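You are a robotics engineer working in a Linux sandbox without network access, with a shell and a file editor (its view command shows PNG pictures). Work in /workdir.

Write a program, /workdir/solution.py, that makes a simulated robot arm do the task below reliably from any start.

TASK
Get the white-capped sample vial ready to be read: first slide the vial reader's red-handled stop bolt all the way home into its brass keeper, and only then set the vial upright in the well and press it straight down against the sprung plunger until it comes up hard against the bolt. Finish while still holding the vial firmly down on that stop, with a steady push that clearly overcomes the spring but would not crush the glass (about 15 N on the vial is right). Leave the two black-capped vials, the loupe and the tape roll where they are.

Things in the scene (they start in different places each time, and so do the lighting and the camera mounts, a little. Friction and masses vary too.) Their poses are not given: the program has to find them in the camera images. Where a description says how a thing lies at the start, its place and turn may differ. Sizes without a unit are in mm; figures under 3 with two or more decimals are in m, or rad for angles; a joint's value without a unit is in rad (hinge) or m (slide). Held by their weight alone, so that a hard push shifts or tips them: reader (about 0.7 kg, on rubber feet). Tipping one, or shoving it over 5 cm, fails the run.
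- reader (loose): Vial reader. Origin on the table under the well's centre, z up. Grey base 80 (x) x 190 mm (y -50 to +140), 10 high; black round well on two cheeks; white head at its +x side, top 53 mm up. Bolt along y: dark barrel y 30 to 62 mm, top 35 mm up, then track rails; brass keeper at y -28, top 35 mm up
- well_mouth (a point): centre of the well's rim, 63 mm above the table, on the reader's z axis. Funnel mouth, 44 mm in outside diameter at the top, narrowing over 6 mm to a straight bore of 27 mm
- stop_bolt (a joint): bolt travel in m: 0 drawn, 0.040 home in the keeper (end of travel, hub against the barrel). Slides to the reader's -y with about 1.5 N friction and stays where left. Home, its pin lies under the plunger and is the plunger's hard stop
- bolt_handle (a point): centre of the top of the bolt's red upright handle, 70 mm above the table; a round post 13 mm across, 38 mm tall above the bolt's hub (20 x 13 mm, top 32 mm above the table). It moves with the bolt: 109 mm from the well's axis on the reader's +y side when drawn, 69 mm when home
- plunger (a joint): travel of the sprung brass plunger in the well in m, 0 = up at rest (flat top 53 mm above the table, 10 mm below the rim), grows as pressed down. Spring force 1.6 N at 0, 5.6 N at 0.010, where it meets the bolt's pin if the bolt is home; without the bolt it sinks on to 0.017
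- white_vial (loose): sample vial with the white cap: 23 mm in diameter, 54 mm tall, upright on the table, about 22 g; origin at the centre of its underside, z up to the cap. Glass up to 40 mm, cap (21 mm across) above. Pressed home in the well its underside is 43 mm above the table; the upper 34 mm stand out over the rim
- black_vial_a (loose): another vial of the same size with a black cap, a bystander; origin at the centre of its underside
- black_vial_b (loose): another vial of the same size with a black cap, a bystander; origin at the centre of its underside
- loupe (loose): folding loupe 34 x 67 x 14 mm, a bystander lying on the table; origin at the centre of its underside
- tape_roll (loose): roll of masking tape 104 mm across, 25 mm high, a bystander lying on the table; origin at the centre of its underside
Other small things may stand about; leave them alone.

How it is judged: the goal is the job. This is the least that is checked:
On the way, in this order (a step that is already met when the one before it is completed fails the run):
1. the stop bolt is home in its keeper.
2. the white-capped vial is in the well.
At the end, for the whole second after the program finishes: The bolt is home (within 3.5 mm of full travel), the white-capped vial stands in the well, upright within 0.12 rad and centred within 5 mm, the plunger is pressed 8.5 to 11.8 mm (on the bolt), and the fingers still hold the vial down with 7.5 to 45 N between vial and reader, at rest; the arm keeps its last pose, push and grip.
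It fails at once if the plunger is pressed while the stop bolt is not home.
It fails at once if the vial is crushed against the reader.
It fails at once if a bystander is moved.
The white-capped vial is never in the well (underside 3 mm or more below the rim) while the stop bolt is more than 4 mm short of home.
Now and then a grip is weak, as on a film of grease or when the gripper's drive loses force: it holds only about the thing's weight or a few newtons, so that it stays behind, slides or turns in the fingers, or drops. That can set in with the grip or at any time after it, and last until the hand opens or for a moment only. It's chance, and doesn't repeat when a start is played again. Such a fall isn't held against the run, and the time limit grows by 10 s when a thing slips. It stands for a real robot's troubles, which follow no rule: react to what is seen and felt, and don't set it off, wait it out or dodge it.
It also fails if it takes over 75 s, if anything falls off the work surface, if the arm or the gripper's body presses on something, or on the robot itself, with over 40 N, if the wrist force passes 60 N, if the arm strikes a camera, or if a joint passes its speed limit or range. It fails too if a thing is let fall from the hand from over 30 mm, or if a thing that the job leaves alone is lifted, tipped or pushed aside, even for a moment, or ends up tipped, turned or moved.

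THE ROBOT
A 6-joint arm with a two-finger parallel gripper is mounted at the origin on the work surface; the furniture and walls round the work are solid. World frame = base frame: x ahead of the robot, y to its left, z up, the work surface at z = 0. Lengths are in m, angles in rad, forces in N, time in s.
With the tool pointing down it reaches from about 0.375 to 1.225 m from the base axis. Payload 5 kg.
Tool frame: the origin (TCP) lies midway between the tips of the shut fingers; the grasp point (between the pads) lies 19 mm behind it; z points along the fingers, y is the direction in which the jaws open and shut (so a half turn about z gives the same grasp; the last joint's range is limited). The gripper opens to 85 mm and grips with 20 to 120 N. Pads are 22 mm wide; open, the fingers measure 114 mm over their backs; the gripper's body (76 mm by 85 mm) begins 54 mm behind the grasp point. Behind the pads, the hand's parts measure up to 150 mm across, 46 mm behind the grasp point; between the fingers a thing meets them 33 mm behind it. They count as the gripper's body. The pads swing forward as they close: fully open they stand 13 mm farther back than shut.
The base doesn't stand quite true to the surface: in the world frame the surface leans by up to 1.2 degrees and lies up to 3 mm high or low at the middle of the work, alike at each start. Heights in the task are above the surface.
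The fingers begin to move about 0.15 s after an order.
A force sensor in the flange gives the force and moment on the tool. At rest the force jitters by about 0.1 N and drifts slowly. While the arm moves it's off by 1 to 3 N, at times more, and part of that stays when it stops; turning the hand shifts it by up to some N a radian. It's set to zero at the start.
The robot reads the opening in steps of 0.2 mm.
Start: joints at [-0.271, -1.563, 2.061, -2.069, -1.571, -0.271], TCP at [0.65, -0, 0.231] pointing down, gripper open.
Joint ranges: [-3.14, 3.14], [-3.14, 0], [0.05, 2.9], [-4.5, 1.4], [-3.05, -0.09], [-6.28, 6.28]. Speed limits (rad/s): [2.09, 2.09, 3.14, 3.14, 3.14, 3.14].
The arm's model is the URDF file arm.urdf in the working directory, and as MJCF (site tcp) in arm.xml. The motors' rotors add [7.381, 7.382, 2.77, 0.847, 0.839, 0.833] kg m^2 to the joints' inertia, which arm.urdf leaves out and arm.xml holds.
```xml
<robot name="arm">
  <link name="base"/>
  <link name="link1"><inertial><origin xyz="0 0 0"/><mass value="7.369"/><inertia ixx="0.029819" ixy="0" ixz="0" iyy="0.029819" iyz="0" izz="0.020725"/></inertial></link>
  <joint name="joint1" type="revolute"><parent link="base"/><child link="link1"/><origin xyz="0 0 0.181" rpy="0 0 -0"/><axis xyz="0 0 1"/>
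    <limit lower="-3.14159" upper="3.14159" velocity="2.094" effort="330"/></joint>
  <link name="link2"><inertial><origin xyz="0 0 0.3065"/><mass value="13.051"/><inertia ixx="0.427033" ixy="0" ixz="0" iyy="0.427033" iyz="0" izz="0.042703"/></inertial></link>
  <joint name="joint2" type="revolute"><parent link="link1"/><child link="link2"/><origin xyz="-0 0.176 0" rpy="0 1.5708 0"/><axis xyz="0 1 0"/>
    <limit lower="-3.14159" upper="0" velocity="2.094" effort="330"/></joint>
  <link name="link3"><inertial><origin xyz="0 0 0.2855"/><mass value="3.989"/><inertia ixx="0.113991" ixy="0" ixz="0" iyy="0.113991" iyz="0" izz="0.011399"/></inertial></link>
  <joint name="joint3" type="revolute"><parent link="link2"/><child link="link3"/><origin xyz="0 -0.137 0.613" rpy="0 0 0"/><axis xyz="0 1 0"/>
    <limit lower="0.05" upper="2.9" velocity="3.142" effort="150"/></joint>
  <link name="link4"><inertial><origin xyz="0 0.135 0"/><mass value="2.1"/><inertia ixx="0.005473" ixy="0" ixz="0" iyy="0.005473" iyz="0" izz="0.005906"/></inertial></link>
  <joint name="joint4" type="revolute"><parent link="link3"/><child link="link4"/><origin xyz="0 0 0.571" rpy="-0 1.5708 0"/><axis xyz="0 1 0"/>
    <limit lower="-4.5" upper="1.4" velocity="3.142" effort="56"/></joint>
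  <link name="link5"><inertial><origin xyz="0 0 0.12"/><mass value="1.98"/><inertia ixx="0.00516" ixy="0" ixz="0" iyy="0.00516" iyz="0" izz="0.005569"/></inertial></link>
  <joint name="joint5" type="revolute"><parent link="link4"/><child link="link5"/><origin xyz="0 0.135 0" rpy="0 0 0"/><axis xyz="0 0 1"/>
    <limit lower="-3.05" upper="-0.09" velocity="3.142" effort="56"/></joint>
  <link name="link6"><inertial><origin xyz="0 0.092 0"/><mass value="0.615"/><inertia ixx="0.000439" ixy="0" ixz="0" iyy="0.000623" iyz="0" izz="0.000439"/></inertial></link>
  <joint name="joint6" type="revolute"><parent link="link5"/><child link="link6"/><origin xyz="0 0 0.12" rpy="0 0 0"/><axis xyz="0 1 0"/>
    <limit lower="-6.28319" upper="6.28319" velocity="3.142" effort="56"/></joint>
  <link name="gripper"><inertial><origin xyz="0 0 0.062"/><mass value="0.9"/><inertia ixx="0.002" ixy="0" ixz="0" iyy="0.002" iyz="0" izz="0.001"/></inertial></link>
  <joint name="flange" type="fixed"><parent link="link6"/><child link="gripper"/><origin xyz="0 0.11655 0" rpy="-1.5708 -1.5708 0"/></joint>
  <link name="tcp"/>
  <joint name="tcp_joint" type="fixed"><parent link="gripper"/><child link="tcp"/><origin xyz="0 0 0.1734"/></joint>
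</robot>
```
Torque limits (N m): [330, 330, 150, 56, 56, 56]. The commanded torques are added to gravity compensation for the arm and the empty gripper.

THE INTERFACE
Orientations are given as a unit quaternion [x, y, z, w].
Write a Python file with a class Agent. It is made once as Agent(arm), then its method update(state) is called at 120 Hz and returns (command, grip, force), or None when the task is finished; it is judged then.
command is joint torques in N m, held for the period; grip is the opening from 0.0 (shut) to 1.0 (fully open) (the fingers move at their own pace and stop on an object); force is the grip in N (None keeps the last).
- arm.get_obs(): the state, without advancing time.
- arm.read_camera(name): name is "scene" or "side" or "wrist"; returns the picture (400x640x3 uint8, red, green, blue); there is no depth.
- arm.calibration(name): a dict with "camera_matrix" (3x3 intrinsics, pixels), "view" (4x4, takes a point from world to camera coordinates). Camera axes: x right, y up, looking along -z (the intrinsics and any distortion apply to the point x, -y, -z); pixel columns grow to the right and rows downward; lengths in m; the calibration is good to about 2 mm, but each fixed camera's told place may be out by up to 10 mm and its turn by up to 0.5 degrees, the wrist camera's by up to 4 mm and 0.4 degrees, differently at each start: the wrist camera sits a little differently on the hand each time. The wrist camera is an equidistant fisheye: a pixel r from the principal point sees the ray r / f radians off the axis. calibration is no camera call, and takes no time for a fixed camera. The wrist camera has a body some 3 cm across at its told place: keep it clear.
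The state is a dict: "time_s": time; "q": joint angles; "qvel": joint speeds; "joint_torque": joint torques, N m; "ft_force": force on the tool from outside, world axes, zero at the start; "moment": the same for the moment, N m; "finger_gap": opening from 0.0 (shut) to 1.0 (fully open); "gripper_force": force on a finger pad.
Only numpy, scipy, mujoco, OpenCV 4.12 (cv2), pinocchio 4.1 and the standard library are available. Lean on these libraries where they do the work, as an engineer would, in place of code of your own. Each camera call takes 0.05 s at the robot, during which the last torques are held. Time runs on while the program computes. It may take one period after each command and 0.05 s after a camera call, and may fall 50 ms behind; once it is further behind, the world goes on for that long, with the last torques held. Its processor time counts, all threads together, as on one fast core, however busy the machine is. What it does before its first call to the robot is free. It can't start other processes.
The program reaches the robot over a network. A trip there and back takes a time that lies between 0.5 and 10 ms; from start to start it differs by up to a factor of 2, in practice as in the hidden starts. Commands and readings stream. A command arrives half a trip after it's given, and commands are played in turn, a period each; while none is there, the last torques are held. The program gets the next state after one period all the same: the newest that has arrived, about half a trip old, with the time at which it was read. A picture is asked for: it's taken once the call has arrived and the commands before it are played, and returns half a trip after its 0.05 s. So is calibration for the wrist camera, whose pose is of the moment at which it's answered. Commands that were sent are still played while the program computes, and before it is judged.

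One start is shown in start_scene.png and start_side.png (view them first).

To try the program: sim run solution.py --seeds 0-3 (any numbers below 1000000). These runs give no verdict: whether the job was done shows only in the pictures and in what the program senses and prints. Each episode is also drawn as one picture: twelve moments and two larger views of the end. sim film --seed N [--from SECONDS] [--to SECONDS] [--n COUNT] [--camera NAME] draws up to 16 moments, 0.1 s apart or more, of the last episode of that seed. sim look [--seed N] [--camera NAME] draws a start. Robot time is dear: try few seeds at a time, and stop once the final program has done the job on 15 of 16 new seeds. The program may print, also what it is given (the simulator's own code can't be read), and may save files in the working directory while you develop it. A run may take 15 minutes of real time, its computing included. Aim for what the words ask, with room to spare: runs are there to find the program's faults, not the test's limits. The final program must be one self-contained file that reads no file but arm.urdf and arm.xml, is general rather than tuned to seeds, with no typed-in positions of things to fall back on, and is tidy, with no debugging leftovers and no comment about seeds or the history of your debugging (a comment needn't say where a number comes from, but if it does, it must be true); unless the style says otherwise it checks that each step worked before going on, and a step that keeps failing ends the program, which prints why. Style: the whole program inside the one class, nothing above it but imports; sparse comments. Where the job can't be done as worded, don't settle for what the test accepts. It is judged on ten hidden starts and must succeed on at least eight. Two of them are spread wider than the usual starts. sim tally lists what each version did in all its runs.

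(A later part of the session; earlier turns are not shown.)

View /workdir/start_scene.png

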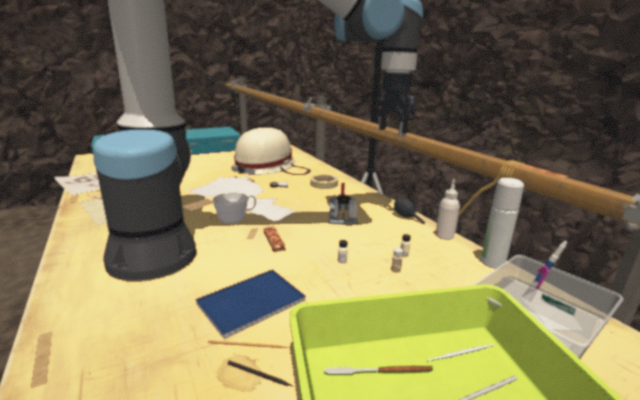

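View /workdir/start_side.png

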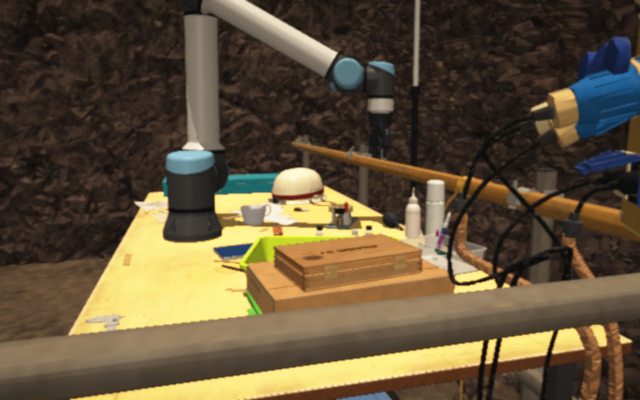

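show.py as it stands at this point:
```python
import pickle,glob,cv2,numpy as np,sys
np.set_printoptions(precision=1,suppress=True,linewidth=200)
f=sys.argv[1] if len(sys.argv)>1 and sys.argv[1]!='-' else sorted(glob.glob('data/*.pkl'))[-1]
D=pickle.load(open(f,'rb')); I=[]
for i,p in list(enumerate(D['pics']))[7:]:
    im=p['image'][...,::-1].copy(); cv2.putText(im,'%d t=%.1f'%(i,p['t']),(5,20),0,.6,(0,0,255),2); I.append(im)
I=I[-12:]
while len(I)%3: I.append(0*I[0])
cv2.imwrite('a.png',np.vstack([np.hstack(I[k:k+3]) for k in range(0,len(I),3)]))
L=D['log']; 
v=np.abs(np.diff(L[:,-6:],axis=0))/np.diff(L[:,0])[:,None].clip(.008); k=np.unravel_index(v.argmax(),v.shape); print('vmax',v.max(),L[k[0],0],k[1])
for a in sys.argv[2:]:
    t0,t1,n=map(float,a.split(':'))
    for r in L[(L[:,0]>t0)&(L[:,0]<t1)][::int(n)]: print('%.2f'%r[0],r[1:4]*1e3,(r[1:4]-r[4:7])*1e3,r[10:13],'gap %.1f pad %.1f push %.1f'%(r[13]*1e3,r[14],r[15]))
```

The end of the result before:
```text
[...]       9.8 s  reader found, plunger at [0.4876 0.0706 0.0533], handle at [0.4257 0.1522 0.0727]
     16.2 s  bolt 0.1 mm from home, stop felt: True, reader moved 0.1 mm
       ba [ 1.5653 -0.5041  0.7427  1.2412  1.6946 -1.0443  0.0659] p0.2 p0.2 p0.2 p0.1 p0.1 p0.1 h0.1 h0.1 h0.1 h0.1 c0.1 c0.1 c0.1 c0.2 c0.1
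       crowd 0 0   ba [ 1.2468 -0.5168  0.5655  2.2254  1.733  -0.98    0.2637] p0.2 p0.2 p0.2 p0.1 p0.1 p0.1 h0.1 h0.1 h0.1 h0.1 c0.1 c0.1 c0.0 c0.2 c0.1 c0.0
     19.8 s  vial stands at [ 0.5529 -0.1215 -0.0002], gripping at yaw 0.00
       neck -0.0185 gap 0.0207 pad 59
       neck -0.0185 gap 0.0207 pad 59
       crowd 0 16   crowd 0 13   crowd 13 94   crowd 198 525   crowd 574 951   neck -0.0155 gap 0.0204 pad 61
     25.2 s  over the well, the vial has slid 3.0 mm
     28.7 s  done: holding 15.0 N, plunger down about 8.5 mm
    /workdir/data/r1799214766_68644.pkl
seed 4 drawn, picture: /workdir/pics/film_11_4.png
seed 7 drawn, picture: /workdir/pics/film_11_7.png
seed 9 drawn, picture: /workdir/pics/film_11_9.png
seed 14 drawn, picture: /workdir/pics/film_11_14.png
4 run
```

View /workdir/pics/film_11_4.png

```bash
cd /workdir; python show.py data/r1799214766_68644.pkl 21.5:29:10
```

View /workdir/a.png

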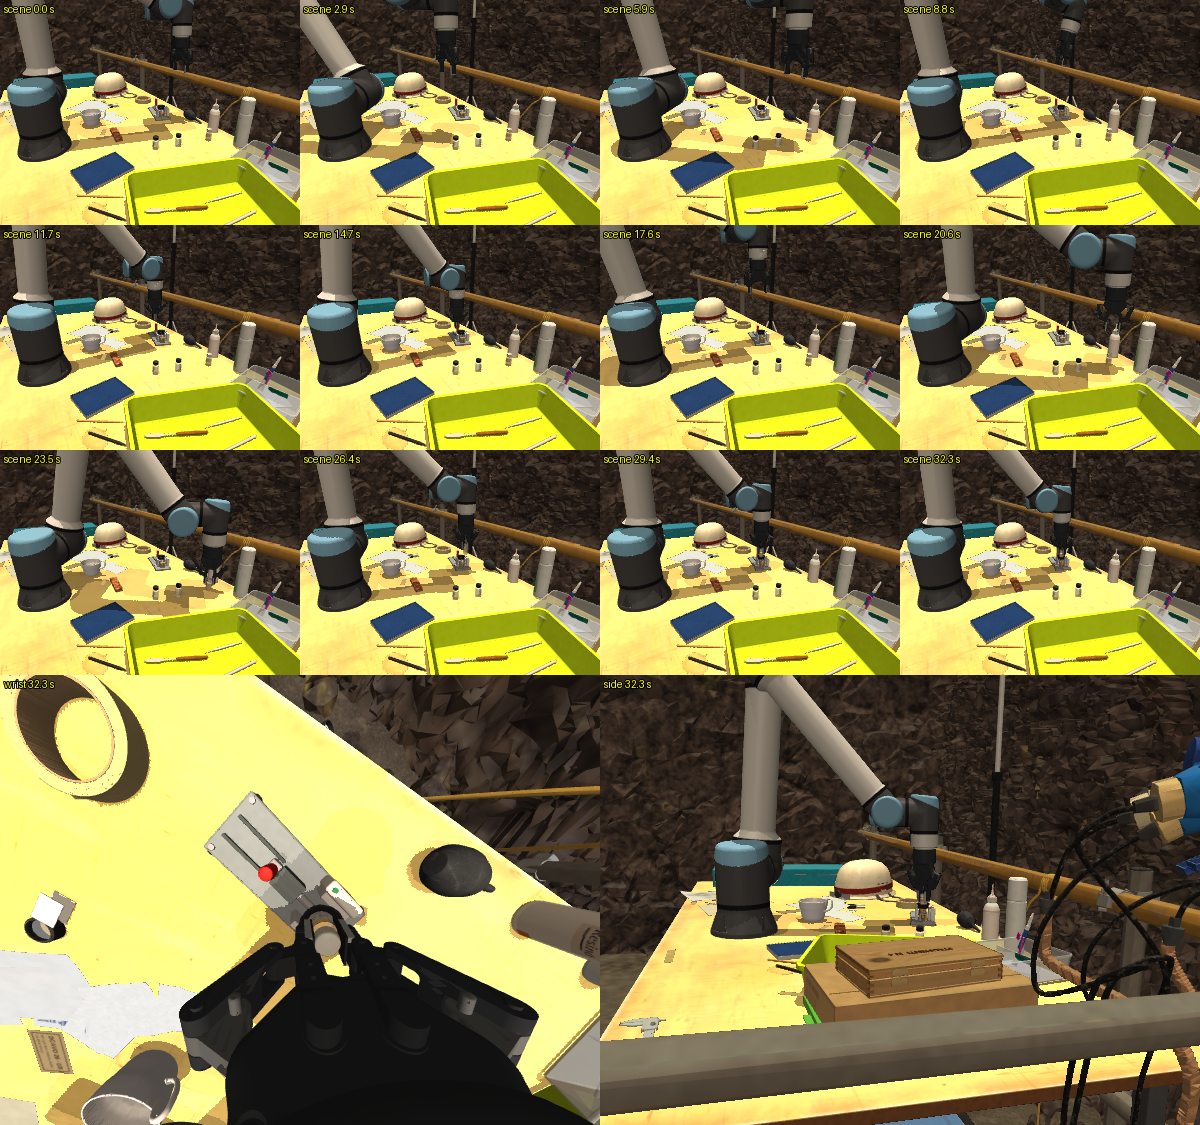

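```text
vmax 2.0514527592925154 17.3667 5
21.51 [ 552.9 -121.5   25.7] [-0. -0. -0.] [ 0.5  0.1 -0.2] gap 42.0 pad 0.0 push 0.0
21.59 [ 552.9 -121.5   25.7] [-0.  0. -0.] [ 0.4  0.5 -0.3] gap 42.0 pad 0.0 push 0.0
21.68 [ 552.9 -121.5   25.8] [-0.  0. -0.] [ 0.6  0.4 -0.3] gap 39.7 pad 0.0 push 0.0
21.76 [ 552.9 -121.5   25.8] [0. 0. 0.] [ 0.5  0.4 -0.1] gap 27.6 pad 0.0 push 0.0
21.84 [ 553.3 -121.7   26.2] [ 0.4 -0.2  0.4] [ 1.  -0.2  0.4] gap 20.7 pad 58.6 push 0.0
21.93 [ 553.3 -121.7   26.1] [ 0.4 -0.2  0.3] [0.6 0.4 2.8] gap 20.7 pad 59.0 push 0.0
22.01 [ 553.3 -121.7   26.1] [ 0.4 -0.2  0.3] [0.5 0.4 4. ] gap 20.7 pad 59.0 push 0.0
22.09 [ 553.2 -121.7   26.1] [ 0.3 -0.2  0.3] [0.6 0.3 4.1] gap 20.7 pad 59.0 push 0.0
22.18 [ 553.2 -121.7   26.1] [ 0.3 -0.2  0.3] [0.5 0.  4.6] gap 20.7 pad 59.1 push 0.0
22.26 [ 553.2 -121.7   26.1] [ 0.3 -0.2  0.3] [ 0.6 -0.2  4.7] gap 20.7 pad 59.0 push 0.0
22.39 [ 553.1 -121.7   26.1] [ 0.2 -0.2  0.1] [0.7 0.  2.1] gap 20.7 pad 58.9 push 0.0
22.48 [ 552.4 -121.3   27.5] [-0.5  0.2 -0.4] [-0.1  0.8 -1.6] gap 20.7 pad 58.7 push 0.0
22.56 [ 552.4 -121.2   31.2] [-0.5  0.3 -0.4] [ 0.6  0.5 -0.8] gap 20.7 pad 58.7 push 0.0
22.64 [ 552.5 -121.3   34.5] [-0.4  0.2 -0.3] [ 0.4  0.  -0.6] gap 20.7 pad 58.7 push 0.0
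22.73 [ 552.7 -121.4   35.6] [-0.2  0.1 -0.2] [ 0.6  0.2 -0.4] gap 20.7 pad 58.7 push 0.0
22.81 [ 552.7 -121.4   35.6] [-0.2  0.1 -0.2] [ 0.5  0.8 -0.3] gap 20.7 pad 58.7 push 0.0
22.94 [ 552.9 -121.5   35.8] [0. 0. 0.] [ 0.5  0.3 -0.3] gap 20.7 pad 58.7 push 0.0
23.02 [ 552.8 -121.5   37.4] [-0.1 -0.  -0.1] [ 0.2  0.4 -2.5] gap 21.0 pad 48.7 push 0.0
23.11 [ 552.9 -121.5   46.9] [-0.  0. -0.] [ 0.2  1.8 -2.2] gap 22.8 pad 2.1 push 0.0
23.19 [ 553.  -121.5   64.2] [ 0.1 -0.   0.1] [-0.6  1.3 -2.1] gap 22.8 pad 1.9 push 0.0
23.27 [ 553.1 -121.6   84.7] [ 0.2 -0.1  0.1] [-1.3  0.3 -0.3] gap 22.8 pad 1.7 push 0.0
23.36 [ 553.  -121.6  102. ] [ 0.1 -0.1  0.1] [0.8 0.1 1.4] gap 22.8 pad 1.7 push 0.0
23.44 [ 552.9 -121.6  111.4] [-0.  -0.  -0.1] [-1.1  0.3  0.8] gap 22.8 pad 1.7 push 0.0
23.52 [ 552.8 -121.5  113.1] [-0.1  0.1 -0.2] [ 0.1  0.3 -0.5] gap 22.8 pad 1.7 push 0.0
23.61 [ 552.7 -121.3  113.2] [-0.1  0.1 -0.1] [ 0.3  0.2 -0.9] gap 22.8 pad 1.6 push 0.0
23.69 [ 552.2 -119.6  113.3] [-0.  0.  0.] [ 0.4 -0.4 -0.8] gap 20.4 pad 60.6 push 0.0
23.77 [ 550.6 -114.7  113.3] [-0.   0.1  0. ] [ 0.3 -1.4 -0.7] gap 20.4 pad 60.6 push 0.0
23.86 [ 547.6 -105.9  113.4] [ 0.  -0.   0.1] [ 1.  -1.4  0.6] gap 20.4 pad 60.6 push 0.0
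23.94 [543.1 -92.8 113.3] [ 0. -0.  0.] [ 0.5 -0.8 -0.8] gap 20.4 pad 60.6 push 0.0
24.02 [537.5 -76.  113.3] [ 0. -0.  0.] [ 0.3 -0.8 -0.7] gap 20.4 pad 60.6 push 0.0
24.11 [530.8 -56.3 113.3] [ 0. -0.  0.] [ 0.2 -0.6 -0.9] gap 20.4 pad 60.6 push 0.0
24.19 [523.4 -34.7 113.3] [ 0. -0.  0.] [-0.1  1.  -0.6] gap 20.4 pad 60.6 push 0.0
24.27 [515.9 -12.6 113.4] [ 0.  -0.1  0. ] [ 0.6  0.  -0.2] gap 20.4 pad 60.6 push 0.0
24.36 [508.6   8.7 113.3] [ 0.  -0.1  0. ] [-0.9 -0.  -0. ] gap 20.4 pad 60.6 push 0.0
24.44 [502.   28.1 113.3] [ 0.  -0.1  0. ] [0.  0.2 0.8] gap 20.4 pad 60.6 push 0.0
24.52 [496.5  44.3 113.3] [-0. -0. -0.] [0. 1. 0.] gap 20.4 pad 60.6 push 0.0
24.61 [492.3  56.7 113.3] [-0. -0. -0.] [ 0.1  0.3 -0. ] gap 20.4 pad 60.6 push 0.0
24.69 [489.5  64.9 113.3] [0. 0. 0.] [-0.4  1.  -0.2] gap 20.4 pad 60.6 push 0.0
24.77 [488.   69.2 113.3] [-0.  0. -0.] [-0.3  1.1 -0.9] gap 20.4 pad 60.6 push 0.0
24.86 [487.6  70.5 113.3] [-0.  0. -0.] [ 0.2  0.3 -0.3] gap 20.4 pad 60.6 push 0.0
24.94 [487.5  70.6 113.3] [-0.1  0.1 -0. ] [ 0.1  0.4 -0.4] gap 20.4 pad 60.6 push 0.0
25.02 [487.4  70.7 113.3] [-0.1  0.1 -0. ] [ 0.3  0.6 -0.2] gap 20.4 pad 60.6 push 0.0
25.11 [487.6  70.7 113.3] [0.  0.1 0. ] [ 0.3  0.3 -0.3] gap 20.4 pad 60.6 push 0.0
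25.24 [487.5  70.6 113.3] [-0.  0. -0.] [-0.1  0.2 -0.3] gap 20.4 pad 60.6 push 0.0
25.32 [487.5  70.6 113.2] [-0.  0.  0.] [0.2 0.3 0.8] gap 20.4 pad 60.6 push 0.0
25.41 [487.6  70.6 109.5] [-0.  0.  0.] [ 0.3 -0.5 -0.1] gap 20.4 pad 60.6 push 0.0
25.49 [487.5  70.6 102. ] [-0.1  0.  -0.1] [-0.3  0.2 -1.6] gap 20.4 pad 60.6 push 0.0
25.57 [487.5  70.6  96.9] [-0.  0. -0.] [-0.5  0.1 -2.1] gap 20.4 pad 60.6 push 0.0
25.66 [487.6  70.6  96.4] [ 0.1 -0.   0.1] [-0.3  0.2 -0. ] gap 20.4 pad 60.6 push 0.0
25.74 [487.6  70.6  96.3] [0. 0. 0.] [-0.6  0.2 -0.4] gap 20.4 pad 60.6 push 0.0
25.82 [487.6  70.6  96.3] [ 0. -0. -0.] [-0.8  0.3 -0.2] gap 20.4 pad 60.6 push 0.0
25.91 [487.6  70.6  96.3] [ 0.  0. -0.] [-0.4  0.4 -0.2] gap 20.4 pad 60.6 push 0.0
25.99 [487.6  70.6  96.1] [ 0.  -0.   0.3] [-0.7  0.4 -0.1] gap 20.4 pad 60.6 push 0.0
26.07 [487.5  70.6  94.9] [-0.  -0.   0.1] [-0.5 -0.  -0.4] gap 20.4 pad 60.6 push 0.0
26.16 [487.5  70.6  93.8] [-0. -0.  0.] [-0.1  0.2  0.3] gap 20.4 pad 60.6 push 0.0
26.24 [487.5  70.6  92.8] [-0.  0. -0.] [ 0.4  1.  -0.1] gap 20.4 pad 60.6 push 0.0
26.32 [487.5  70.6  91.8] [-0.  0. -0.] [ 0.7  0.2 -0.2] gap 20.4 pad 60.6 push 0.0
26.41 [487.5  70.6  90.8] [-0.  0. -0.] [0.1 0.2 0.2] gap 20.4 pad 60.6 push 0.0
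26.49 [487.5  70.6  89.8] [-0.  0. -0.] [ 0.1 -0.4 -0.2] gap 20.4 pad 60.6 push 0.0
26.57 [487.5  70.6  88.8] [-0.  0. -0.] [0.4 0.1 0.1] gap 20.4 pad 60.6 push 0.0
26.66 [487.5  70.6  87.8] [-0.  0. -0.] [0.4 0.3 0. ] gap 20.4 pad 60.6 push 0.0
26.74 [487.5  70.6  86.8] [-0.  0. -0.] [-0.1  0.3 -0.3] gap 20.4 pad 60.6 push 0.0
26.82 [487.5  70.6  85.8] [-0. -0. -0.] [-0.4 -0.1 -0.3] gap 20.4 pad 60.6 push 0.0
26.91 [487.5  70.6  84.8] [-0.1  0.  -0. ] [-0.8  0.2  1.4] gap 20.4 pad 60.8 push 0.0
26.99 [487.6  70.6  83.9] [0.1 0.  0.1] [-0.9  0.2  1.5] gap 20.4 pad 60.8 push 0.0
27.07 [487.7  70.6  83. ] [ 0.2 -0.   0.2] [-0.7  0.3  1.6] gap 20.4 pad 60.9 push 0.0
27.16 [487.8  70.6  82. ] [ 0.2 -0.   0.2] [-0.3  0.1  2. ] gap 20.4 pad 60.9 push 0.0
27.24 [487.8  70.6  81.1] [ 0.3 -0.   0.3] [-0.1  0.   2.4] gap 20.4 pad 61.0 push 0.0
27.32 [487.9  70.5  80.1] [ 0.4 -0.1  0.3] [0.8 0.5 2.9] gap 20.4 pad 61.1 push 0.0
27.41 [487.9  70.5  79.2] [ 0.4 -0.   0.3] [0.3 0.5 3. ] gap 20.4 pad 61.1 push 0.0
27.49 [488.   70.5  78.2] [ 0.5 -0.   0.4] [0.2 0.7 3.6] gap 20.4 pad 61.2 push 0.0
27.57 [488.1  70.5  77.3] [ 0.5 -0.1  0.5] [0.2 0.5 4.2] gap 20.4 pad 61.2 push 0.0
27.66 [488.1  70.5  76.3] [ 0.6 -0.1  0.5] [-0.4  0.3  4.8] gap 20.4 pad 61.2 push 0.0
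27.74 [488.2  70.5  75.3] [ 0.6 -0.1  0.5] [-1.   0.   5.1] gap 20.4 pad 61.3 push 0.0
27.82 [488.2  70.5  74.4] [ 0.7 -0.1  0.6] [-2.2  0.2  8.6] gap 20.4 pad 61.7 push 0.0
27.91 [488.5  70.4  74.4] [ 1.  -0.1  0.6] [-1.3  0.6  9.2] gap 20.4 pad 61.7 push 3.4
27.99 [488.3  70.4  74.3] [ 0.8 -0.1  0.6] [-0.2  0.2  9.8] gap 20.4 pad 61.7 push 7.0
28.07 [488.2  70.5  74.2] [ 0.6 -0.1  0.5] [ 0.7 -0.6 11.1] gap 20.4 pad 61.8 push 10.1
28.16 [488.1  70.5  74.1] [ 0.6 -0.1  0.4] [ 0.9 -0.3 12.1] gap 20.4 pad 61.9 push 12.3
28.24 [488.1  70.5  74. ] [ 0.5 -0.1  0.3] [ 1.4 -0.3 13.3] gap 20.4 pad 62.0 push 13.7
28.32 [488.1  70.5  74. ] [ 0.4 -0.1  0.2] [ 1.3 -0.5 13.8] gap 20.4 pad 62.1 push 14.6
28.41 [488.1  70.5  73.9] [ 0.3 -0.1  0.2] [ 1.3 -0.3 14.2] gap 20.4 pad 62.1 push 15.2
28.49 [488.1  70.5  73.9] [ 0.3 -0.1  0.2] [ 1.3 -0.  14.4] gap 20.4 pad 62.2 push 15.5
28.57 [488.1  70.5  73.9] [ 0.3 -0.1  0.1] [ 1.1 -0.3 14.5] gap 20.4 pad 62.2 push 15.5
28.66 [488.2  70.5  73.9] [ 0.3 -0.1  0.1] [ 0.8 -0.3 14.5] gap 20.4 pad 62.2 push 15.5
28.74 [488.2  70.5  73.9] [ 0.3 -0.1  0.2] [ 1.1 -0.2 14.5] gap 20.4 pad 62.2 push 15.5
```

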